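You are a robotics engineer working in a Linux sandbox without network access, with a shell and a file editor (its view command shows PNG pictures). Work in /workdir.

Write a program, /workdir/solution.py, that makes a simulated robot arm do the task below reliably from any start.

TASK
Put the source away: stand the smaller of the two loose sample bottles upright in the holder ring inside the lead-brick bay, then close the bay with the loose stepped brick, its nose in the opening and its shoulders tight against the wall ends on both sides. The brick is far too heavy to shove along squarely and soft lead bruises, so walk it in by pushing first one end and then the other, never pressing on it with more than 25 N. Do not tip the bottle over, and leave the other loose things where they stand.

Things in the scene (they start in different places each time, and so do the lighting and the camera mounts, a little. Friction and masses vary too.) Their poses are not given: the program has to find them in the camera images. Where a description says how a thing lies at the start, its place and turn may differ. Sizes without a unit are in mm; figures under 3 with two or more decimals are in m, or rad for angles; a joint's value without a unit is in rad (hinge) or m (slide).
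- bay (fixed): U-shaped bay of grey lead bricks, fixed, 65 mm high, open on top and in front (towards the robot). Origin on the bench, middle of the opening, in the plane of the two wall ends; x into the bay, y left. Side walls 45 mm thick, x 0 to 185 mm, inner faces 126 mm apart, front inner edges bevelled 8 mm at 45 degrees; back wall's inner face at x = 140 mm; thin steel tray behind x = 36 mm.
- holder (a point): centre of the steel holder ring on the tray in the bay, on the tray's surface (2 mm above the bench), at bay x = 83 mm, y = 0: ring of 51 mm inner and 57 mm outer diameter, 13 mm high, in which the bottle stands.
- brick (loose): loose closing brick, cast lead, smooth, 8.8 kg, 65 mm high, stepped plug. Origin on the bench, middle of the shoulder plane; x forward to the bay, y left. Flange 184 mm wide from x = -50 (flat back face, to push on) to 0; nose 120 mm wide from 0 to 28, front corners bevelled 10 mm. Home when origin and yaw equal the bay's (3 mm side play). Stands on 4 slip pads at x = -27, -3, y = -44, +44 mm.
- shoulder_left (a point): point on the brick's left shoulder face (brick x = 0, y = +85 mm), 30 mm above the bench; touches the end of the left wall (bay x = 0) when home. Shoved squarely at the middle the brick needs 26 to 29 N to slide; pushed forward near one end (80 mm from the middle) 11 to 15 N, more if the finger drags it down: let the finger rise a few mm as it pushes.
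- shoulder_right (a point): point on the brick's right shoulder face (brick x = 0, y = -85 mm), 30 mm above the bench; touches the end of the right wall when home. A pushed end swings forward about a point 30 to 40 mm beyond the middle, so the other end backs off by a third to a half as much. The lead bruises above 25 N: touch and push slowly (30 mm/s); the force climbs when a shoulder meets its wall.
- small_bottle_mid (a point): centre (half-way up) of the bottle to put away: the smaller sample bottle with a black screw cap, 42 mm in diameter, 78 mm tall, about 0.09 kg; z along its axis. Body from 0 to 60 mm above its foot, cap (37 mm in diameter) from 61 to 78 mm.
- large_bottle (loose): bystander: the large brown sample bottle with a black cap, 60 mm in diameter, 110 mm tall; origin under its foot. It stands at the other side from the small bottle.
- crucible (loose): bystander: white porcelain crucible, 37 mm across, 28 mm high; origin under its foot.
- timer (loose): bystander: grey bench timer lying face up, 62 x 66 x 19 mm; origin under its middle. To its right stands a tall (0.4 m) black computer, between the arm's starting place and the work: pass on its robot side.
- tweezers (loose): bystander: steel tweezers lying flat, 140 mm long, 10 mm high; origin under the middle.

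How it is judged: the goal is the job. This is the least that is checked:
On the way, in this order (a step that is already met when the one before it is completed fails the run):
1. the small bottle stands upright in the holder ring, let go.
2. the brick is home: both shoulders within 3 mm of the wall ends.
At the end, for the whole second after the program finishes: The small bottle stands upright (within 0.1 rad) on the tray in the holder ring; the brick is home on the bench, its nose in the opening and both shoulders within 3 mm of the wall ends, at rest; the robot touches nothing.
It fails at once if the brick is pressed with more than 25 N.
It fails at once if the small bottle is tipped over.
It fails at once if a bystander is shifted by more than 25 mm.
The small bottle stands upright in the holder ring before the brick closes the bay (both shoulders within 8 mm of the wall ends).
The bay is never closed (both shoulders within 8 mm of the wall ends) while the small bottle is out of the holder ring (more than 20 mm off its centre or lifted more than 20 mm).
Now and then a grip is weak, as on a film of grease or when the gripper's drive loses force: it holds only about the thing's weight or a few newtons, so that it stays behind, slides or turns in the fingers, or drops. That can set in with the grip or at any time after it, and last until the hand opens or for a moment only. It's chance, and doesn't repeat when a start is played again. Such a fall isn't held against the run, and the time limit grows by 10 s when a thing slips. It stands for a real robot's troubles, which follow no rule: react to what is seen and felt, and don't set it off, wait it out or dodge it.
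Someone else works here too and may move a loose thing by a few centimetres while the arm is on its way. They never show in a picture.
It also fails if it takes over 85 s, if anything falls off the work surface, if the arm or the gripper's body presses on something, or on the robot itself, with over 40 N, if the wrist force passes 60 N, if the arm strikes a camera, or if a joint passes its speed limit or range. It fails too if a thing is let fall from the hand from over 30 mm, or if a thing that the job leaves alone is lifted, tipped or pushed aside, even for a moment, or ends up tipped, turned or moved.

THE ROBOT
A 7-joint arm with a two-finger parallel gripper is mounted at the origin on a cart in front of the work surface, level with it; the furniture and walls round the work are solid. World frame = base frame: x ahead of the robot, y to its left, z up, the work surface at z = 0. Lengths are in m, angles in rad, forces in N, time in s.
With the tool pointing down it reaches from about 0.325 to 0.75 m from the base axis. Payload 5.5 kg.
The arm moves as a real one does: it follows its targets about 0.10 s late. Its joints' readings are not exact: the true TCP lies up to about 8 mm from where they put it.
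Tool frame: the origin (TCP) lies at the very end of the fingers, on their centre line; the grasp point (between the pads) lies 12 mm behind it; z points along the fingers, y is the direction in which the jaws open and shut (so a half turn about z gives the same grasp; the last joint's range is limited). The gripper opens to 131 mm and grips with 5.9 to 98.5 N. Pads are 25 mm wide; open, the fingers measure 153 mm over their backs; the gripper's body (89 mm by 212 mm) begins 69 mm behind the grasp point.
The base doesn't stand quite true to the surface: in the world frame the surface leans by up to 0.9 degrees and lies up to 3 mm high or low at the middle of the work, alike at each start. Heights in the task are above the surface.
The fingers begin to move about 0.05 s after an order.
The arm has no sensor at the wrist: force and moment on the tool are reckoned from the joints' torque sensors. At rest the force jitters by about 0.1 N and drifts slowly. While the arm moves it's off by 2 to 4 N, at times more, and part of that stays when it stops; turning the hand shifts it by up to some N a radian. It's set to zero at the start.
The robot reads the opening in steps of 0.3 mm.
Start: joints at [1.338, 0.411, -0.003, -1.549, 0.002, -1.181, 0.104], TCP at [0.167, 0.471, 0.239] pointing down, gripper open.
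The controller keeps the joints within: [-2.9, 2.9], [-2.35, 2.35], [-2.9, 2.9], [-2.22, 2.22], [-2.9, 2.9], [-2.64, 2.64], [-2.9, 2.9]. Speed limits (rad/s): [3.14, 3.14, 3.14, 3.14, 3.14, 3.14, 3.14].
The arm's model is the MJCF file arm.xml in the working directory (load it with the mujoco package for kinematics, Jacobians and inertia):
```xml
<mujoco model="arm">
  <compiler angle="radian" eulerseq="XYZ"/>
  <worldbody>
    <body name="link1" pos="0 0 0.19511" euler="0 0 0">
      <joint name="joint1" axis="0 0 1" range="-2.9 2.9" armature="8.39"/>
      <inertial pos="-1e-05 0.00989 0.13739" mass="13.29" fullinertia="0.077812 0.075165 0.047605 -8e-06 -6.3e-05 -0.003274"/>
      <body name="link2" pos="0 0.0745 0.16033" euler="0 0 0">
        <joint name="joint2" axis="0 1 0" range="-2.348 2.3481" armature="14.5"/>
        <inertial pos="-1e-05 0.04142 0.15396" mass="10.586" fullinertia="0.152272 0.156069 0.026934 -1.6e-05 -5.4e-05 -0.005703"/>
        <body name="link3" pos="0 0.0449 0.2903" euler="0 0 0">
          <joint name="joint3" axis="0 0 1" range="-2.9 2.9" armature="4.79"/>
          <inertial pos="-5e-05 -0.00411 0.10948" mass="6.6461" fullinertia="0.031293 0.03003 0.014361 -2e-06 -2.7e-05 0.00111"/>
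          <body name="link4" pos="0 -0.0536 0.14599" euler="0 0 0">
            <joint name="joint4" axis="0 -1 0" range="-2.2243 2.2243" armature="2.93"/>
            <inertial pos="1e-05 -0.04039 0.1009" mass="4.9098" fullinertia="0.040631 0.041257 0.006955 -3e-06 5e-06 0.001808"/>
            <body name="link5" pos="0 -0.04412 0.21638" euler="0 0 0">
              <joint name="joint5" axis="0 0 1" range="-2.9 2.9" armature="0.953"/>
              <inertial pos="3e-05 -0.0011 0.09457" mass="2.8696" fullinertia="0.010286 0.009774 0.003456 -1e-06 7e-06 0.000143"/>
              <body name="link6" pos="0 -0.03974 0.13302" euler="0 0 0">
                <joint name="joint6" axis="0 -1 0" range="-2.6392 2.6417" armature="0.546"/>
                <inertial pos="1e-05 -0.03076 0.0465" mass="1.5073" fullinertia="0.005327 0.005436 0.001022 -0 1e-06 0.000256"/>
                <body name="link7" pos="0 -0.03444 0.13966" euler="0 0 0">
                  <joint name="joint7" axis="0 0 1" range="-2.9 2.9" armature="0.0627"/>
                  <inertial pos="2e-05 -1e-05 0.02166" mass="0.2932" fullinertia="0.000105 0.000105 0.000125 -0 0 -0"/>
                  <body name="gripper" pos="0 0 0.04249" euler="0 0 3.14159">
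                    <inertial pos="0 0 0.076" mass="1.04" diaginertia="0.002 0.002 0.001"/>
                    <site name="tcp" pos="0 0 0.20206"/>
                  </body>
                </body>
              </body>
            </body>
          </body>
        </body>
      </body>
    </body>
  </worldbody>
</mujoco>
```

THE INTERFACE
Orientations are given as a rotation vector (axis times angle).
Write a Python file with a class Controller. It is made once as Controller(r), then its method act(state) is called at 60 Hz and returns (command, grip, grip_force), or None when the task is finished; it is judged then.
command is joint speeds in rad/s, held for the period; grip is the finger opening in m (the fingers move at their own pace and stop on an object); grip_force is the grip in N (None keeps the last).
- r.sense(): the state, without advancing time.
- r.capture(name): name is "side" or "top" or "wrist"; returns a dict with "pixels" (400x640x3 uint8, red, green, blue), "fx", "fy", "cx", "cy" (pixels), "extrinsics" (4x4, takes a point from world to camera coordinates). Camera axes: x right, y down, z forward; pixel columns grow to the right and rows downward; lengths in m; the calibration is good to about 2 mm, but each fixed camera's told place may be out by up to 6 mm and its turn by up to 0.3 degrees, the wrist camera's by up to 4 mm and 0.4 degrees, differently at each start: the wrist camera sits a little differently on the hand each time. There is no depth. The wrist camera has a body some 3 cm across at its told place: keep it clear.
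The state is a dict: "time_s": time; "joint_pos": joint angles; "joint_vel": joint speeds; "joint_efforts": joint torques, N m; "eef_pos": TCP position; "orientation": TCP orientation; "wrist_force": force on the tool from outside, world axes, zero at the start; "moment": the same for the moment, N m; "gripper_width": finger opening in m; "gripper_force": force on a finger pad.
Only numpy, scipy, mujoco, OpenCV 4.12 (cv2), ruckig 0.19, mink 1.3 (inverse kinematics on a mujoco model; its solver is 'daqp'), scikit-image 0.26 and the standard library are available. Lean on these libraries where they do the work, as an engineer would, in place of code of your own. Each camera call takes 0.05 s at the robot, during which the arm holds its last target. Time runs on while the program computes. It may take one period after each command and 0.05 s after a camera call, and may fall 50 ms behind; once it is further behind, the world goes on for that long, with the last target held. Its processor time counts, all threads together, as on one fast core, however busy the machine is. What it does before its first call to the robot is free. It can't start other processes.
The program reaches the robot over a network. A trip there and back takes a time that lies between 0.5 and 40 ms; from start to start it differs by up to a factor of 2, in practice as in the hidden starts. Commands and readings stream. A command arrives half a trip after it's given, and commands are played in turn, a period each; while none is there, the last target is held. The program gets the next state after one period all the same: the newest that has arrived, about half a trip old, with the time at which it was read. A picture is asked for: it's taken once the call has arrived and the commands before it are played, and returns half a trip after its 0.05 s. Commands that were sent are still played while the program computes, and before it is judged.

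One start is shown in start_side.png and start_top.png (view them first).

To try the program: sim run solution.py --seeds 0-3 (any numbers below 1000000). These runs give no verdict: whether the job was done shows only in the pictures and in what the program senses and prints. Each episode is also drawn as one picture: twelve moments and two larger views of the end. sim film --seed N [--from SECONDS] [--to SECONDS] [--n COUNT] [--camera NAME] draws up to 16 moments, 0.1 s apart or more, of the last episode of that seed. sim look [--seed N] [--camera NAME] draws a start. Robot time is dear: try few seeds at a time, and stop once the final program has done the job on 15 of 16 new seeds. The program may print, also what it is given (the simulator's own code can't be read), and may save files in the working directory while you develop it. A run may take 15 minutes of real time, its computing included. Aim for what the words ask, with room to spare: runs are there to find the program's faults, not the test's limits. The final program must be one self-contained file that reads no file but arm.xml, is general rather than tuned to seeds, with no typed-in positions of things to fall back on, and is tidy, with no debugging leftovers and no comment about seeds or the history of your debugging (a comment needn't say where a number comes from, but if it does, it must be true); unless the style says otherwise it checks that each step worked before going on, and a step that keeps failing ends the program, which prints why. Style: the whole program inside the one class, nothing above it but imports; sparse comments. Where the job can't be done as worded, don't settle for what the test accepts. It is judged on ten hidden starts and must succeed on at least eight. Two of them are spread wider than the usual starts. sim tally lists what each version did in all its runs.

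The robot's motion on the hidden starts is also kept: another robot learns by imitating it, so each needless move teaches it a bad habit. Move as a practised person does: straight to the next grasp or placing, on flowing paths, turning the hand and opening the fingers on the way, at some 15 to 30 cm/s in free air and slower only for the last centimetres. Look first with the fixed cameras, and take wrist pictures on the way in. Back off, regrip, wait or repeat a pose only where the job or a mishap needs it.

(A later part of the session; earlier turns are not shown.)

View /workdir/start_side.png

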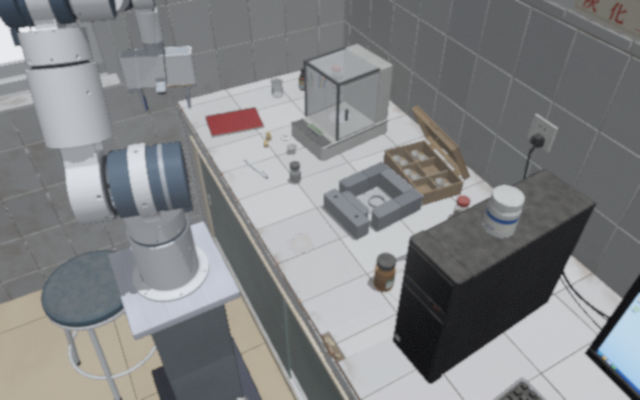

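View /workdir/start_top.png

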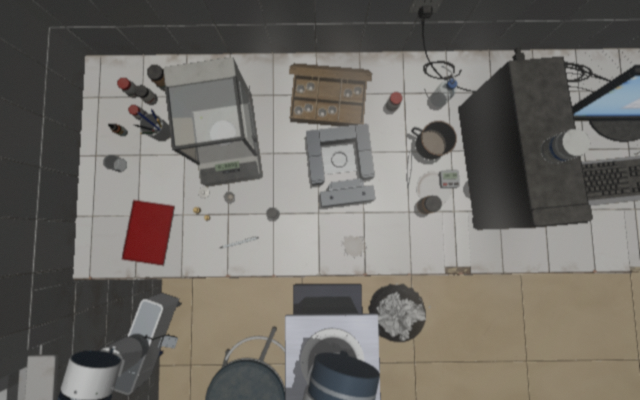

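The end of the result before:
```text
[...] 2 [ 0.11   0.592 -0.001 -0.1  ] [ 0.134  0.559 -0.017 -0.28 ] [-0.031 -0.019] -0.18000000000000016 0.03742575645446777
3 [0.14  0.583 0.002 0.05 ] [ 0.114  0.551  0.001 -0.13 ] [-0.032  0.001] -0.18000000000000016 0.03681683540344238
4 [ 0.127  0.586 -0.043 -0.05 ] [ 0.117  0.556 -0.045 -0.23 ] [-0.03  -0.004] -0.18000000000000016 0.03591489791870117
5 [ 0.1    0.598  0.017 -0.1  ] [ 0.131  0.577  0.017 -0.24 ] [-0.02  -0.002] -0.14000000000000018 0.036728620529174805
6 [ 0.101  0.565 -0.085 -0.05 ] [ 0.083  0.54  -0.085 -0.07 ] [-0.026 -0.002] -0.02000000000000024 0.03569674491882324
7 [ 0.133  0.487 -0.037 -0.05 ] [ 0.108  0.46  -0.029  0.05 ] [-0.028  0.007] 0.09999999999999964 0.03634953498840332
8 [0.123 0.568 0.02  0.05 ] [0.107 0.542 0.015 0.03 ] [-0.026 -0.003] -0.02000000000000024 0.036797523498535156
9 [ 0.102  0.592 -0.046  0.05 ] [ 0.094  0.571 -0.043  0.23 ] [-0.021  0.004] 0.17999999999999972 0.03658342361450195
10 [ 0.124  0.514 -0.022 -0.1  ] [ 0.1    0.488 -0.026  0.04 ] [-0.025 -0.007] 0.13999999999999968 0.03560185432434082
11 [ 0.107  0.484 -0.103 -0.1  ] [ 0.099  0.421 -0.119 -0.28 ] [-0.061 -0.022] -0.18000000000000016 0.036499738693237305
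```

```bash
cd /workdir; cat > exp1.py <<'E'
import numpy as np, pickle, mujoco, mink, ruckig, cv2
from scipy.spatial.transform import Rotation as Rot
class Controller:
    DT=1/60
    def __init__(s,r):
        s.r=r
        s.model=mujoco.MjModel.from_xml_path('arm.xml'); s.cfg=mink.Configuration(s.model)
        s.task=mink.FrameTask('tcp','site',1.,.5,lm_damping=1e-3)
        s.post=mink.PostureTask(s.model,cost=[0,0,.02,0,0,0,0]); s.post.set_target(np.zeros(7))
        s.lim=[mink.ConfigurationLimit(s.model),mink.VelocityLimit(s.model,{f'joint{i}':2.2 for i in range(1,8)})]
        s.st=r.sense(); s.cfg.update(s.st['joint_pos'])
        R=Rot.from_rotvec(s.st['orientation']).as_matrix()
        s.otg=ruckig.Ruckig(4,s.DT); s.inp=ruckig.InputParameter(4); s.out=ruckig.OutputParameter(4)
        s.inp.current_position=[*s.st['eef_pos'],np.arctan2(R[1,0],R[0,0])]; s.inp.target_position=s.inp.current_position
        s.inp.max_acceleration=[1,1,1,4]; s.inp.max_jerk=[8,8,8,30]; s.inp.max_velocity=[.3,.3,.3,1.5]
        s.grip=.131; s.force=30; s.log=[]; s.pics=[]; s.g=s.main(); s.done=False
    def go(s,p,v=.3,until=None):
        s.inp.target_position=list(p); s.inp.max_velocity=[v,v,v,1.5]; s.done=False
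        while not s.done:
            yield
            if until and until(): return
    def wait(s,t):
        for _ in range(int(t*60)): yield
    def snap(s,n='wrist'):
        s.pics.append((n,s.st,s.r.capture(n)))
    def main(s):
        s.snap('top'); s.snap()
        yield from s.go([.42,.2,.22,0.]); s.snap()
        yield from s.go([.47,0,.2,-.1]); s.snap(); yield from s.wait(.4); s.snap()
        yield from s.go([.57,0,.12,-.1]); yield from s.wait(.4); s.snap()
        yield from s.go([.5,-.3,.22,0]); yield from s.wait(.4); s.snap()
        yield from s.go([.53,-.3,.12,0]); yield from s.wait(.4); s.snap()
        yield from s.go([.40,0,.12,-.05]); yield from s.wait(.4); s.snap()
        yield from s.go([.40,0.01,.04,-.15]); yield from s.wait(.4); s.snap()
        f0=s.st['wrist_force'][0]
        yield from s.go([.46,0.01,.04,-.15],.015,lambda:s.st['wrist_force'][0]-f0<-8)
        p=np.array(s.inp.current_position)
        yield from s.go(p+[.012,0,0,-.08],.015,lambda:s.st['wrist_force'][0]-f0<-19)
        yield from s.go(s.inp.current_position,.015);yield from s.wait(.4); s.snap();s.snap('top');s.snap('side')
        yield from s.go(np.array(s.inp.current_position)-[.02,0,0,0],.03);yield from s.wait(.4); s.snap()
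        s.grip=0; yield from s.wait(1.5); s.snap();s.snap('side')
        pickle.dump((s.log,s.pics),open('d/exp1.pk','wb'))
    def act(s,st):
        s.st=st
        try: next(s.g)
        except StopIteration: return None
        s.done=s.otg.update(s.inp,s.out)==ruckig.Result.Finished; s.out.pass_to_input(s.inp)
        p=np.array(s.out.new_position)
        R=Rot.from_euler('xz',[np.pi,p[3]]).as_matrix()
        s.task.set_target(mink.SE3.from_rotation_and_translation(mink.SO3.from_matrix(R),p[:3]))
        v=mink.solve_ik(s.cfg,[s.task,s.post],s.DT,'daqp',damping=1e-6,limits=s.lim); s.cfg.integrate_inplace(v,s.DT)
        s.log.append((st,p,s.cfg.q.copy()))
        return v,s.grip,s.force
E
sim run exp1.py --seeds 0; cat > v1.py <<'E'
import pickle,cv2,numpy as np
log,pics=pickle.load(open('d/exp1.pk','rb'))
ims=[c['pixels'][...,::-1] for n,st,c in pics if n=='wrist'];ims+= [ims[0]*0]*(12-len(ims))
cv2.imwrite('pics/m.png',np.vstack([np.hstack(ims[i:i+3]) for i in range(0,12,3)]))
E
python v1.py; python -c "import matplotlib; print(1)"
```

View /workdir/pics/m.png

```text
seed 0: ran (18.07 s)
  peaks (forces smoothed over 0.04 s; joint_speed as a share of its limit): {'wrist_N': 17.64, 'joint_speed': 0.29}
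seed 0 drawn, picture: /workdir/pics/film_13_0.png
1 run
Traceback (most recent call last):
  File "<string>", line 1, in <module>
    import matplotlib; print(1)
    ^^^^^^^^^^^^^^^^^
ModuleNotFoundError: No module named 'matplotlib'
```

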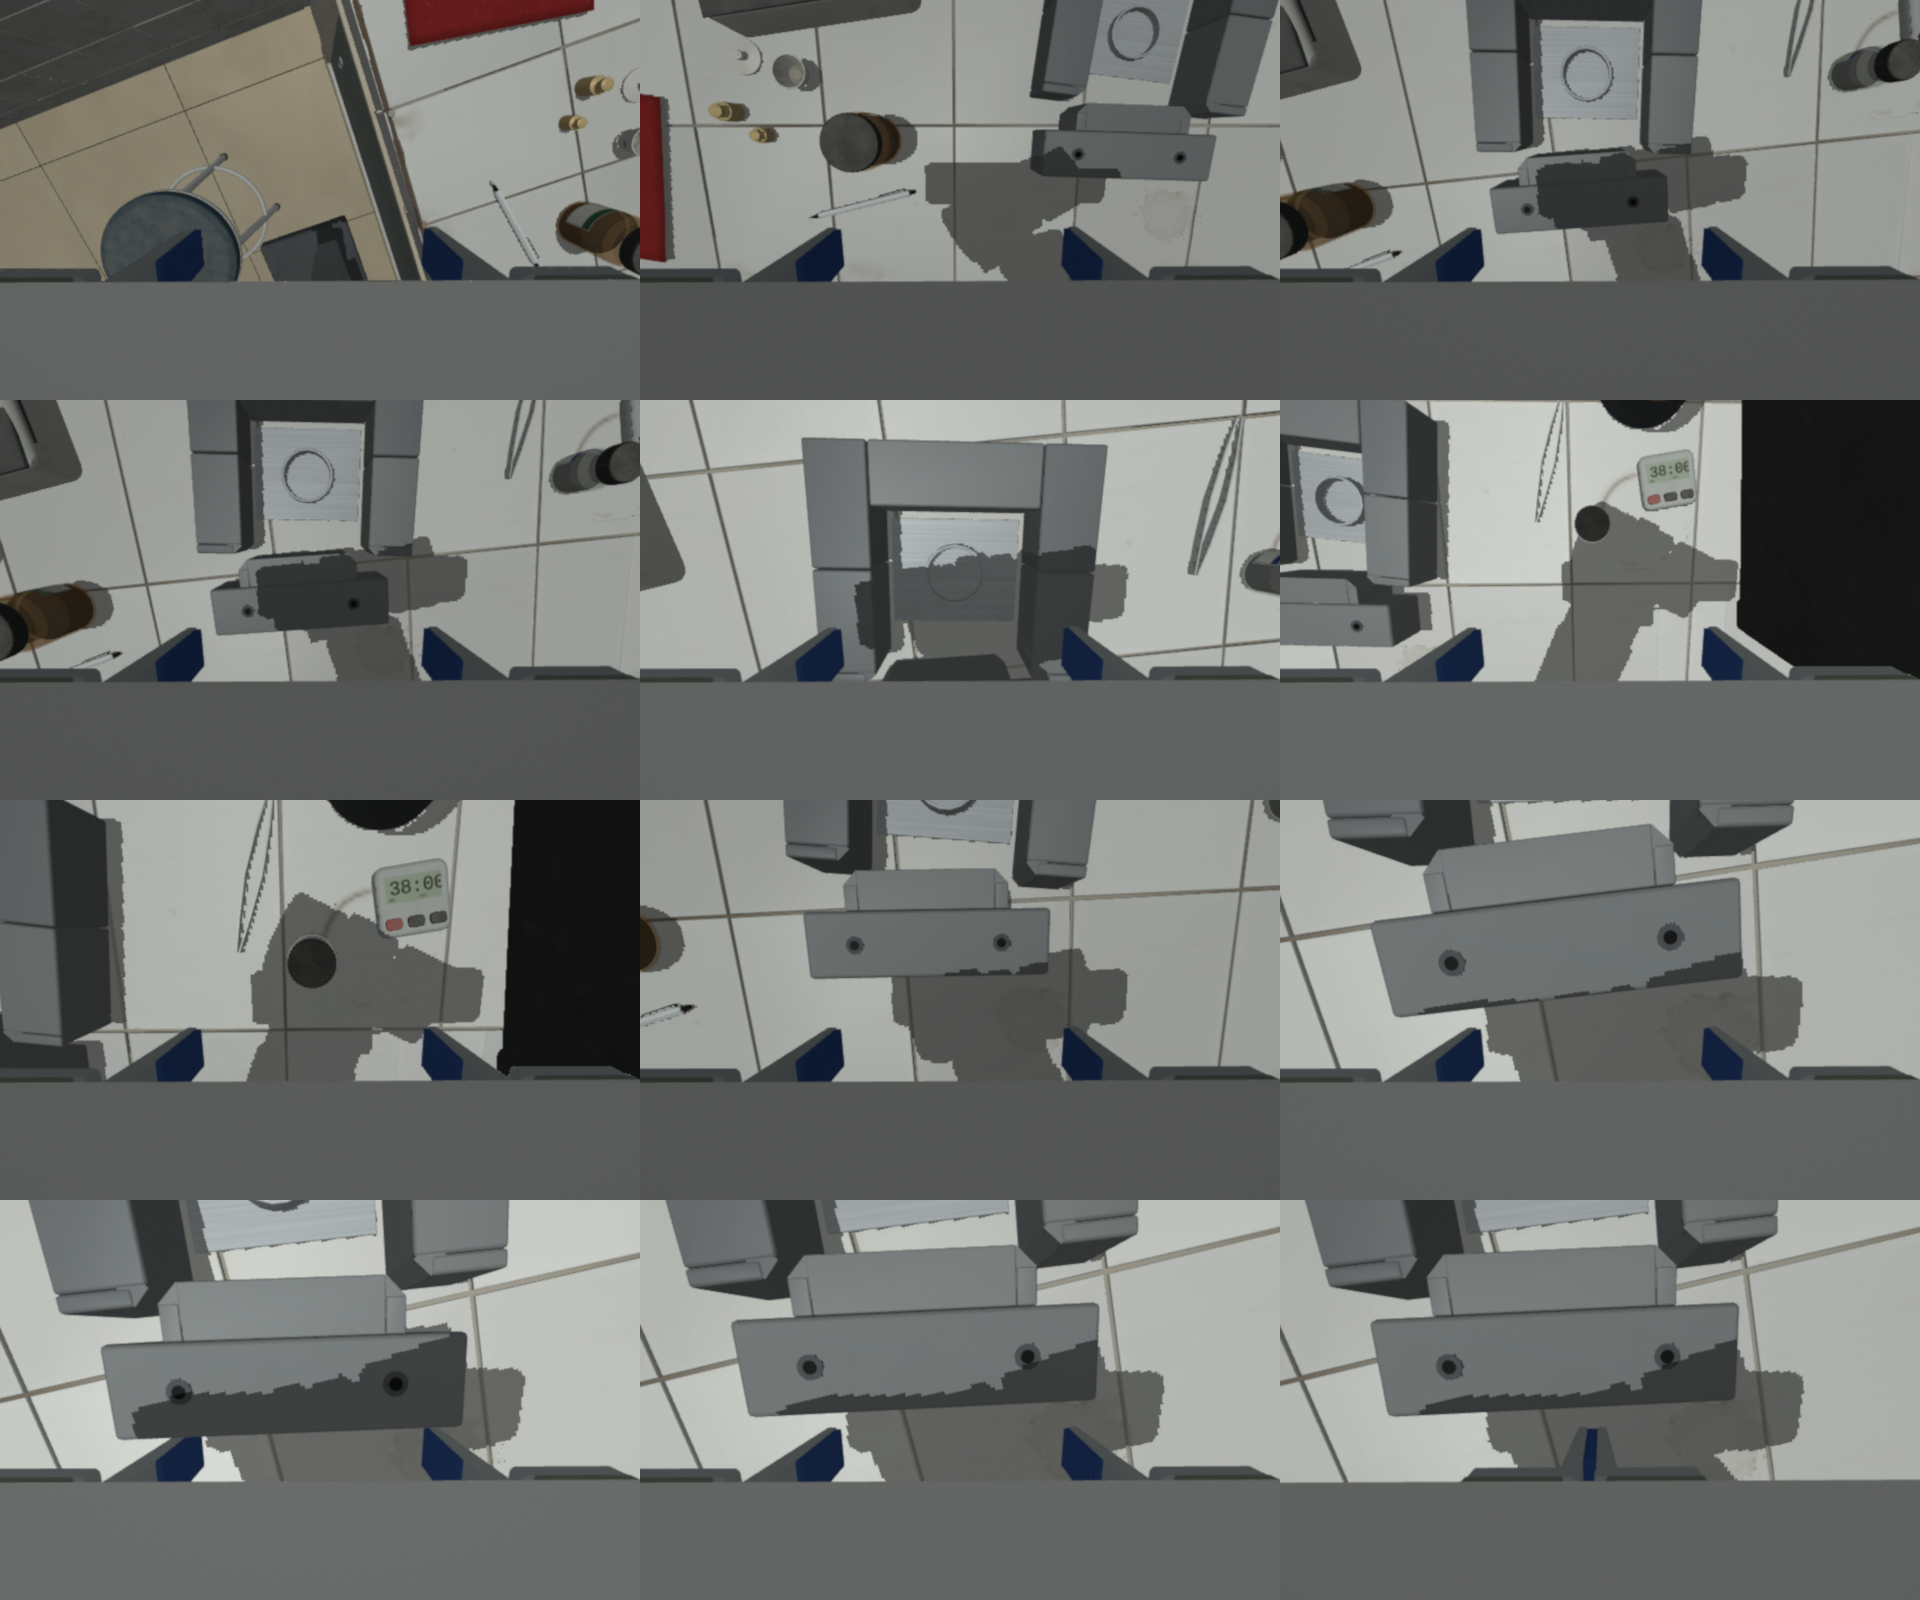

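```bash
cd /workdir; cat > v2.py <<'E'
import pickle,cv2,numpy as np
from scipy.spatial.transform import Rotation as Rot
np.set_printoptions(precision=2,suppress=True,linewidth=200)
log,pics=pickle.load(open('d/exp1.pk','rb'))
for i,(st,p,q) in enumerate(log):
    if i%(15 if st['time_s']<10.5 else 5)==0:
        R=Rot.from_rotvec(st['orientation']).as_matrix()
        print(f"{st['time_s']:.2f}",p[:3]*1e3,(st['eef_pos']-p[:3])*1e3,f'{p[3]:.3f} {np.arctan2(R[1,0],R[0,0])-p[3]:.4f}',st['wrist_force'],st['moment'],(st['joint_pos']-q)[[1,3,5]]*1e3,round(st['gripper_width'],4))
print([round(st['time_s'],3) for st,p,q in log[:12]])
t=np.diff([st['time_s'] for st,p,q in log]);print(t[t>.02]*1e3)
cv2.imwrite('pics/m.png',np.vstack([cv2.resize(pics[i][2]['pixels'][:290,:,::-1],None,fx=2.8,fy=2.8,interpolation=cv2.INTER_CUBIC) for i in (-3,-2)]))
E
python v2.py
```

View /workdir/pics/film_13_0.png

View /workdir/pics/m.png

```text
0.00 [165.01 467.42 232.67] [-0.01  0.01  0.01] 1.231 0.0000 [0. 0. 0.] [-0. -0. -0.] [ 11.99  18.54 -20.33] 0.131
0.42 [186.5  445.93 230.35] [-19.66  21.26   3.59] 1.148 0.0738 [-1.63  0.8  -0.27] [-0.    0.12  0.03] [ 19.97  41.78 -16.88] 0.131
0.67 [251.97 377.14 227.83] [-39.4   46.25   5.37] 0.837 0.2041 [-0.14  0.2  -1.01] [-0.1  -0.03  0.03] [ 29.66  60.07 -20.81] 0.131
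0.92 [320.55 303.66 225.31] [-37.93  45.82   6.25] 0.462 0.2197 [ 3.26 -1.66 -0.48] [-0.34 -0.55 -0.11] [ 1.61 21.97 -9.16] 0.131
1.17 [388.25 231.81 222.79] [-37.2   42.81   7.22] 0.124 0.1849 [ 4.06 -2.15  0.2 ] [-0.42 -0.63 -0.18] [-30.66 -20.97   3.15] 0.131
1.42 [419.68 200.32 220.27] [-8.33 10.72  7.51] 0.001 0.0415 [ 5.43 -5.68 -0.6 ] [-0.94 -0.8  -0.26] [-25.53 -14.25   5.02] 0.131
1.76 [425.46 192.05 217.31] [-1.4   8.41  8.66] -0.013 0.0100 [ 5.57 -4.49 -1.46] [-0.87 -0.89 -0.32] [-15.71   3.75  -4.31] 0.131
2.01 [438.94 133.75 212.27] [-2.09 43.87  9.93] -0.038 0.0179 [ 4.03 -3.37  1.21] [-0.73 -0.6  -0.22] [  2.5   35.19 -15.59] 0.131
2.26 [452.41  58.76 207.23] [-2.56 45.48  6.64] -0.064 0.0136 [ 3.98 -5.03 -0.36] [-0.93 -0.63 -0.27] [ -2.6   17.23 -10.8 ] 0.131
2.51 [465.89   5.24 202.18] [-3.87 24.55  8.98] -0.090 0.0102 [ 4.44 -7.67  0.56] [-1.23 -0.79 -0.34] [-24.99  -9.19  -3.59] 0.131
2.85 [470.  -0. 200.] [ 3.82 -0.66  5.03] -0.100 -0.0013 [ 4.45 -6.19 -0.16] [-1.12 -0.74 -0.32] [-6.29  6.11 -1.12] 0.131
3.10 [470.  -0. 200.] [ 4.26 -0.47  5.04] -0.100 -0.0003 [ 6.34 -5.36 -0.85] [-0.99 -1.05 -0.38] [-6.21  6.34 -0.41] 0.131
3.44 [477.95  -0.   192.05] [-2.92 -0.37 13.32] -0.100 -0.0000 [ 4.19 -6.34 -0.19] [-1.14 -0.69 -0.32] [-31.53  -5.76 -12.01] 0.131
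3.69 [532.45  -0.   151.87] [-30.16   0.62  32.82] -0.100 0.0020 [ 2.86 -5.78 -0.47] [-1.05 -0.51 -0.28] [-112.27  -83.44  -10.21] 0.131
3.94 [569.14  -0.   120.86] [-9.4   0.45 19.16] -0.100 0.0015 [ 5.79 -5.9  -1.16] [-1.07 -0.86 -0.3 ] [-51.57 -33.5   -5.11] 0.131
4.19 [570.  -0. 120.] [4.84 0.09 4.84] -0.100 0.0013 [ 4.67 -5.14  0.22] [-0.93 -0.74 -0.29] [-4.74  6.55 -0.11] 0.131
4.44 [570.  -0. 120.] [ 4.66 -0.09  4.32] -0.100 0.0009 [ 4.59 -5.74 -2.16] [-1.09 -0.73 -0.31] [-3.89  6.6  -0.17] 0.131
4.79 [560.73 -18.23 132.18] [15.17 16.99 -4.12] -0.085 -0.0078 [ 4.37 -4.05 -2.03] [-0.85 -0.61 -0.25] [21.61 26.76 11.63] 0.131
5.04 [546.82 -86.25 152.62] [16.9  43.71 -3.81] -0.066 -0.0068 [ 6.38 -4.4   0.64] [-0.82 -1.07 -0.38] [11.48  7.7  25.49] 0.131
5.29 [ 532.91 -161.25  173.07] [12.37 42.08 -5.75] -0.047 -0.0116 [ 5.58 -4.38 -0.31] [-0.77 -0.92 -0.33] [ -2.37 -23.56  36.06] 0.131
5.54 [ 519.01 -236.25  193.51] [11.95 41.49 -5.26] -0.028 -0.0120 [ 4.99 -4.88 -1.32] [-0.91 -0.79 -0.29] [-17.65 -48.29  46.41] 0.131
5.79 [ 505.1  -293.02  213.93] [12.01 23.69 -0.68] -0.009 -0.0141 [ 5.67 -5.49 -1.13] [-0.92 -0.89 -0.31] [-21.4  -40.53  42.71] 0.131
6.04 [ 500. -300.  220.] [ 2.94 -4.03  6.93] -0.000 -0.0082 [ 3.64 -5.73 -0.25] [-0.93 -0.63 -0.25] [-9.61  3.16  4.78] 0.131
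6.29 [ 500. -300.  220.] [ 2.88 -3.35  7.67] -0.000 -0.0015 [ 5.8  -4.8  -0.63] [-0.88 -0.96 -0.32] [-9.73  5.41  0.7 ] 0.131
6.64 [ 504.33 -300.    213.92] [-0.92 -2.96 13.36] -0.000 -0.0005 [ 4.34 -4.41  0.45] [-0.76 -0.73 -0.26] [-21.35   2.15  -8.32] 0.131
6.89 [ 516.56 -300.    161.77] [-0.51 -4.13 44.68] -0.000 0.0022 [ 4.94 -5.22  3.31] [-0.81 -0.77 -0.24] [-53.97  38.45 -71.35] 0.131
7.14 [ 528.58 -300.    121.46] [-1.5  -3.16 23.75] -0.000 0.0025 [ 4.39 -4.22 -1.48] [-0.77 -0.72 -0.25] [-36.04   5.98 -28.77] 0.131
7.39 [ 530. -300.  120.] [ 2.88 -1.78  4.79] -0.000 0.0018 [ 5.36 -5.01 -0.63] [-0.93 -0.89 -0.31] [-5.2   4.85 -1.42] 0.131
7.64 [ 530. -300.  120.] [ 4.13 -2.59  5.63] -0.000 0.0009 [ 6.42 -4.   -0.67] [-0.76 -1.06 -0.33] [-5.48  6.89 -0.6 ] 0.131
7.98 [ 517.28 -284.76  120.  ] [ 17.81 -18.11   5.76] -0.007 0.0047 [ 6.99 -6.34  0.5 ] [-1.01 -1.03 -0.29] [ 30.85  78.87 -31.92] 0.131
8.23 [ 490.01 -218.75  120.  ] [ 21.52 -49.05   5.98] -0.017 -0.0006 [ 4.39 -8.41  0.4 ] [-1.39 -0.74 -0.31] [ 58.9  131.84 -56.81] 0.131
8.48 [ 462.73 -143.75  120.  ] [ 23.7  -48.43   7.13] -0.026 0.0032 [ 5.54 -5.87  0.52] [-1.01 -0.92 -0.33] [ 46.88 111.1  -45.64] 0.131
8.73 [435.45 -68.75 120.  ] [ 24.78 -47.33   7.12] -0.035 0.0031 [ 6.46 -4.56 -0.84] [-0.86 -1.03 -0.35] [ 35.39  88.87 -33.67] 0.131
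8.98 [408.27  -8.99 120.  ] [ 25.59 -31.43   7.12] -0.044 0.0047 [ 4.24 -4.15  0.48] [-0.78 -0.69 -0.28] [ 22.01  65.13 -22.1 ] 0.131
9.23 [400.   0. 120.] [10.72 -0.87  7.3 ] -0.050 0.0055 [ 3.38 -4.29  0.21] [-0.87 -0.59 -0.28] [-8.12 15.64 -2.46] 0.131
9.48 [400.   0. 120.] [ 7.71 -0.71  6.11] -0.050 -0.0012 [ 6.77 -6.06 -1.29] [-1.11 -1.1  -0.41] [-9.16  8.99  0.08] 0.131
9.82 [400.     1.71 115.52] [ 6.62 -2.48 10.19] -0.063 0.0116 [ 5.61 -7.05  0.08] [-1.25 -0.92 -0.38] [-17.75  11.98 -13.16] 0.131
10.07 [400.     5.78  69.28] [ 8.23 -3.92 37.49] -0.109 0.0229 [ 5.19 -4.49  0.29] [-0.85 -0.84 -0.31] [-75.44  33.94 -89.24] 0.131
10.32 [400.     9.79  40.21] [ 6.24 -3.95 14.49] -0.149 0.0185 [ 4.81 -4.97 -0.36] [-0.86 -0.81 -0.31] [-29.84  13.23 -31.3 ] 0.131
10.57 [400.  10.  40.] [ 7.06 -0.77  4.04] -0.150 -0.0005 [ 4.77 -5.78  0.43] [-1.02 -0.77 -0.32] [-5.98  7.82 -0.39] 0.131
10.66 [400.  10.  40.] [ 6.94 -0.69  3.99] -0.150 -0.0008 [ 5.44 -6.71  0.65] [-1.14 -0.9  -0.38] [-5.91  7.66 -0.32] 0.131
10.74 [400.  10.  40.] [ 6.84 -0.57  3.9 ] -0.150 -0.0006 [ 4.88 -5.6   0.62] [-0.96 -0.81 -0.33] [-5.76  7.56 -0.3 ] 0.131
10.92 [400.05  10.    40.  ] [ 6.34 -0.59  3.82] -0.150 -0.0004 [ 4.53 -5.48  1.12] [-0.92 -0.76 -0.31] [-5.92  6.7  -0.21] 0.131
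11.00 [401.1  10.   40. ] [ 5.48 -0.51  3.81] -0.150 -0.0003 [ 5.13 -5.44  0.19] [-0.96 -0.83 -0.33] [-7.25  3.56  2.06] 0.131
11.08 [402.35  10.    40.  ] [ 4.2  -0.53  3.82] -0.150 -0.0003 [ 4.84 -5.74  0.18] [-1.01 -0.79 -0.33] [-8.91 -0.24  4.17] 0.131
11.17 [403.6  10.   40. ] [ 2.97 -0.52  3.82] -0.150 -0.0003 [ 4.47 -5.86 -0.03] [-1.04 -0.75 -0.32] [-10.54  -3.98   6.31] 0.131
11.25 [404.85  10.    40.  ] [ 3.36 -0.18  4.39] -0.150 -0.0009 [ 3.61 -6.29 -0.24] [-1.11 -0.57 -0.29] [-12.11  -4.3    6.77] 0.131
11.33 [406.1  10.   40. ] [4.79 0.28 5.38] -0.150 -0.0009 [ 3.91 -6.29 -0.79] [-1.17 -0.59 -0.3 ] [-13.63  -2.35   5.85] 0.131
11.42 [407.35  10.    40.  ] [5.03 0.73 5.27] -0.150 -0.0006 [ 4.49 -6.02 -0.55] [-1.07 -0.71 -0.32] [-13.01  -1.37   5.17] 0.131
11.50 [408.6  10.   40. ] [4.82 1.23 4.82] -0.150 0.0012 [ 4.4  -5.73 -0.85] [-1.07 -0.69 -0.32] [-11.79  -0.9    4.69] 0.131
11.58 [409.85  10.    40.  ] [4.63 1.36 4.51] -0.150 0.0020 [ 5.26 -5.14 -0.53] [-0.95 -0.85 -0.35] [-10.88  -0.57   4.34] 0.131
11.67 [411.1  10.   40. ] [4.61 1.11 4.38] -0.150 0.0017 [ 4.7  -5.87 -0.2 ] [-1.04 -0.76 -0.32] [-10.37  -0.28   4.17] 0.131
11.75 [412.35  10.    40.  ] [4.6  0.8  4.31] -0.150 0.0012 [ 5.33 -6.52 -0.1 ] [-1.16 -0.86 -0.37] [-10.12  -0.12   4.01] 0.131
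11.83 [413.6  10.   40. ] [4.59 0.52 4.29] -0.150 0.0007 [ 5.65 -6.   -0.99] [-1.11 -0.9  -0.38] [-9.97 -0.    3.9 ] 0.131
11.92 [414.85  10.    40.  ] [4.59 0.35 4.28] -0.150 0.0004 [ 6.8  -5.48 -0.42] [-0.99 -1.1  -0.4 ] [-9.89  0.06  3.84] 0.131
12.00 [416.1  10.   40. ] [4.39 0.25 4.27] -0.150 0.0009 [ 4.5  -6.16 -0.28] [-1.09 -0.61 -0.28] [-9.88  0.02  3.37] 0.131
12.08 [417.35  10.    40.  ] [3.31 0.11 4.08] -0.150 0.0017 [ 1.95 -5.6   0.92] [-0.88 -0.1  -0.1 ] [-9.79 -0.82  2.12] 0.131
12.17 [418.6  10.   40. ] [ 2.28 -0.    3.9 ] -0.150 0.0028 [-1.34 -5.33  1.77] [-0.75  0.64  0.12] [-9.72 -1.64  0.93] 0.131
12.25 [419.85  10.    40.  ] [ 1.24 -0.1   3.74] -0.150 0.0043 [-4.44 -4.12  3.73] [-0.41  1.27  0.36] [-9.68 -2.39 -0.4 ] 0.131
12.33 [421.1  10.   40. ] [ 0.16 -0.19  3.56] -0.156 0.0115 [-7.05 -3.31  5.22] [-0.18  1.83  0.55] [-9.62 -3.23 -1.69] 0.131
12.42 [422.35  10.    40.  ] [-0.96 -0.28  3.38] -0.165 0.0213 [-10.16  -3.59   5.94] [-0.13  2.47  0.73] [-9.55 -4.08 -3.06] 0.131
12.50 [423.6  10.   40. ] [-2.28 -0.3   3.16] -0.175 0.0271 [-10.12  -2.74   7.3 ] [0.15 2.55 0.8 ] [-9.51 -5.09 -4.62] 0.131
12.58 [424.85  10.    40.  ] [-2.33  0.21  3.04] -0.184 0.0275 [-9.19 -0.15  5.83] [0.63 2.39 0.8 ] [-9.41 -5.2  -4.34] 0.131
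12.67 [426.1  10.   40. ] [-1.56  0.7   3.05] -0.193 0.0274 [-8.36  0.33  1.8 ] [0.56 2.25 0.75] [-9.26 -4.65 -3.14] 0.131
12.75 [427.35  10.    40.  ] [-1.46  0.86  3.02] -0.202 0.0277 [-8.87  1.93  3.37] [0.94 2.31 0.81] [-9.16 -4.54 -2.94] 0.131
12.83 [428.6  10.   40. ] [-1.81  0.91  2.96] -0.212 0.0281 [-8.19  1.17  3.45] [0.84 2.24 0.78] [-9.12 -4.79 -3.37] 0.131
12.92 [429.85  10.    40.  ] [-1.84  1.02  2.93] -0.221 0.0281 [-9.55  0.17  2.55] [0.66 2.47 0.8 ] [-9.09 -4.86 -3.29] 0.131
13.00 [431.08  10.    40.  ] [-1.59  1.09  2.92] -0.229 0.0267 [-7.51  1.56  1.7 ] [0.81 2.12 0.73] [-8.96 -4.65 -2.91] 0.131
13.08 [431.35  10.    40.  ] [-0.51  1.12  2.91] -0.230 0.0186 [-7.15  2.2   2.14] [0.93 2.04 0.71] [-7.57 -1.55 -4.43] 0.131
13.17 [431.35  10.    40.  ] [0.73 1.15 2.9 ] -0.230 0.0129 [-8.2   1.43  0.45] [0.7  2.22 0.74] [-6.11  1.69 -5.72] 0.131
13.25 [431.35  10.    40.  ] [1.18 1.11 2.89] -0.230 0.0111 [-7.37  0.47 -0.57] [0.48 2.09 0.67] [-5.69  2.57 -5.75] 0.131
13.33 [431.35  10.    40.  ] [1.15 1.12 2.89] -0.230 0.0108 [-7.81  0.11 -0.47] [0.42 2.15 0.68] [-5.7   2.53 -5.78] 0.131
13.42 [431.35  10.    40.  ] [1.14 1.11 2.89] -0.230 0.0107 [-7.86  0.21 -0.4 ] [0.44 2.16 0.68] [-5.7   2.53 -5.79] 0.131
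13.50 [431.34  10.    40.  ] [1.15 1.12 2.89] -0.230 0.0107 [-7.89  0.23 -0.4 ] [0.45 2.17 0.69] [-5.7   2.55 -5.78] 0.131
13.86 [430.17  10.    40.  ] [2.33 1.11 2.9 ] -0.230 0.0107 [-7.87  0.15 -0.45] [0.45 2.16 0.68] [-4.12  6.19 -7.84] 0.131
13.94 [427.69  10.    40.  ] [4.81 1.1  2.89] -0.230 0.0107 [-7.92  0.2  -0.44] [0.44 2.17 0.68] [ -0.75  13.87 -12.15] 0.131
14.03 [425.19  10.    40.  ] [7.24 1.1  2.86] -0.230 0.0099 [-6.72  0.42  0.6 ] [0.51 1.93 0.65] [  2.55  21.28 -16.26] 0.131
14.11 [422.69  10.    40.  ] [8.8  0.21 2.22] -0.230 0.0048 [-1.89 -3.56  2.05] [-0.31  0.68  0.17] [  5.61  24.43 -15.3 ] 0.131
14.19 [420.19  10.    40.  ] [10.66 -0.14  1.77] -0.230 0.0005 [ 3.9  -6.45 -0.01] [-1.11 -0.56 -0.27] [  7.43  26.05 -11.94] 0.131
14.28 [417.69  10.    40.  ] [11.85 -0.53  2.32] -0.230 -0.0020 [ 4.69 -6.72 -0.42] [-1.19 -0.74 -0.35] [ 6.05 25.77 -9.48] 0.131
14.36 [415.19  10.    40.  ] [11.47 -0.85  3.05] -0.230 -0.0031 [ 5.38 -6.32 -0.15] [-1.13 -0.89 -0.38] [ 3.36 23.72 -9.11] 0.131
14.44 [412.69  10.    40.  ] [11.38 -1.08  3.66] -0.230 -0.0039 [ 5.5  -7.62 -0.56] [-1.36 -0.89 -0.41] [ 1.29 22.34 -8.61] 0.131
14.53 [411.37  10.    40.  ] [10.24 -0.61  4.  ] -0.230 -0.0031 [ 4.89 -6.71  0.54] [-1.17 -0.82 -0.38] [-1.51 18.   -6.19] 0.131
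14.61 [411.35  10.    40.  ] [ 7.76 -0.24  4.17] -0.230 -0.0022 [ 5.4  -7.47 -0.58] [-1.34 -0.9  -0.43] [-5.23 10.49 -2.33] 0.131
14.69 [411.35  10.    40.  ] [6.8  0.06 4.31] -0.230 -0.0016 [ 5.41 -6.1  -1.63] [-1.15 -0.86 -0.38] [-6.92  7.46 -0.8 ] 0.131
14.78 [411.35  10.    40.  ] [7.01 0.28 4.32] -0.230 -0.0013 [ 5.62 -6.07 -1.46] [-1.13 -0.87 -0.39] [-6.96  7.42 -0.22] 0.131
14.86 [411.35  10.    40.  ] [7.01 0.33 4.33] -0.230 -0.0012 [ 5.45 -6.47 -1.06] [-1.19 -0.86 -0.39] [-6.99  7.4  -0.2 ] 0.131
14.94 [411.35  10.    40.  ] [6.98 0.38 4.31] -0.230 -0.0011 [ 5.69 -6.55 -1.29] [-1.21 -0.9  -0.4 ] [-6.95  7.37 -0.19] 0.131
15.12 [411.35  10.    40.  ] [6.62 0.38 4.22] -0.230 -0.0010 [ 4.57 -6.4  -0.42] [-1.15 -0.74 -0.35] [-6.97  6.85 -0.22] 0.131
15.20 [411.35  10.    40.  ] [6.57 0.31 4.21] -0.230 -0.0007 [ 4.49 -6.91  0.18] [-1.22 -0.73 -0.36] [-6.99  6.68 -0.19] 0.1273
15.28 [411.35  10.    40.  ] [6.64 0.21 4.23] -0.230 -0.0002 [ 4.79 -7.03 -0.06] [-1.25 -0.77 -0.37] [-6.97  6.71 -0.17] 0.1112
15.37 [411.35  10.    40.  ] [6.62 0.21 4.23] -0.230 -0.0002 [ 4.74 -7.18 -0.33] [-1.29 -0.77 -0.37] [-6.97  6.7  -0.19] 0.0922
15.45 [411.35  10.    40.  ] [6.61 0.21 4.22] -0.230 -0.0002 [ 4.69 -7.28 -0.37] [-1.31 -0.75 -0.38] [-6.96  6.69 -0.19] 0.0726
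15.53 [411.35  10.    40.  ] [6.72 0.23 4.23] -0.230 -0.0002 [ 4.62 -7.75 -0.68] [-1.39 -0.73 -0.39] [-6.97  6.67  0.13] 0.053
15.62 [411.35  10.    40.  ] [6.78 0.24 4.23] -0.230 -0.0002 [ 5.37 -7.89 -0.36] [-1.41 -0.86 -0.42] [-6.98  6.68  0.25] 0.0334
15.70 [411.35  10.    40.  ] [6.8  0.23 4.23] -0.230 -0.0001 [ 5.6  -7.32 -0.43] [-1.32 -0.92 -0.42] [-6.97  6.69  0.26] 0.0138
15.78 [411.35  10.    40.  ] [6.87 0.11 4.26] -0.230 0.0004 [ 5.74 -7.21 -0.87] [-1.31 -0.91 -0.42] [-6.97  6.71  0.26] 0.0026
15.87 [411.35  10.    40.  ] [6.84 0.12 4.26] -0.230 0.0004 [ 5.2  -7.13 -0.67] [-1.29 -0.83 -0.38] [-6.98  6.68  0.26] 0.0006
15.95 [411.35  10.    40.  ] [6.85 0.12 4.26] -0.230 0.0004 [ 5.18 -6.82 -0.71] [-1.25 -0.82 -0.38] [-6.98  6.69  0.26] 0.0006
16.03 [411.35  10.    40.  ] [6.86 0.12 4.26] -0.230 0.0004 [ 5.3  -6.82 -0.6 ] [-1.24 -0.85 -0.39] [-6.96  6.71  0.26] 0.0006
16.12 [411.35  10.    40.  ] [6.85 0.11 4.27] -0.230 0.0003 [ 5.15 -6.7  -0.67] [-1.22 -0.83 -0.37] [-6.99  6.69  0.26] 0.0006
16.20 [411.35  10.    40.  ] [6.83 0.11 4.25] -0.230 0.0004 [ 5.19 -6.77 -0.71] [-1.22 -0.83 -0.38] [-6.97  6.68  0.25] 0.0006
16.28 [411.35  10.    40.  ] [6.86 0.12 4.26] -0.230 0.0004 [ 5.05 -6.67 -0.62] [-1.22 -0.82 -0.38] [-6.97  6.71  0.25] 0.0006
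16.37 [411.35  10.    40.  ] [6.85 0.12 4.26] -0.230 0.0004 [ 4.96 -6.75 -0.49] [-1.22 -0.79 -0.37] [-6.97  6.69  0.26] 0.0006
16.45 [411.35  10.    40.  ] [6.84 0.11 4.26] -0.230 0.0004 [ 5.09 -6.72 -0.61] [-1.22 -0.81 -0.38] [-6.98  6.68  0.26] 0.0006
16.53 [411.35  10.    40.  ] [6.85 0.13 4.26] -0.230 0.0004 [ 5.08 -6.77 -0.57] [-1.22 -0.82 -0.38] [-6.99  6.68  0.26] 0.0006
[0.0, 0.183, 0.2, 0.217, 0.233, 0.25, 0.267, 0.283, 0.3, 0.317, 0.333, 0.35]
[183.3 108.3 108.3 108.4 116.7 116.6 108.3 108.3 108.4 291.7 108.3]
```

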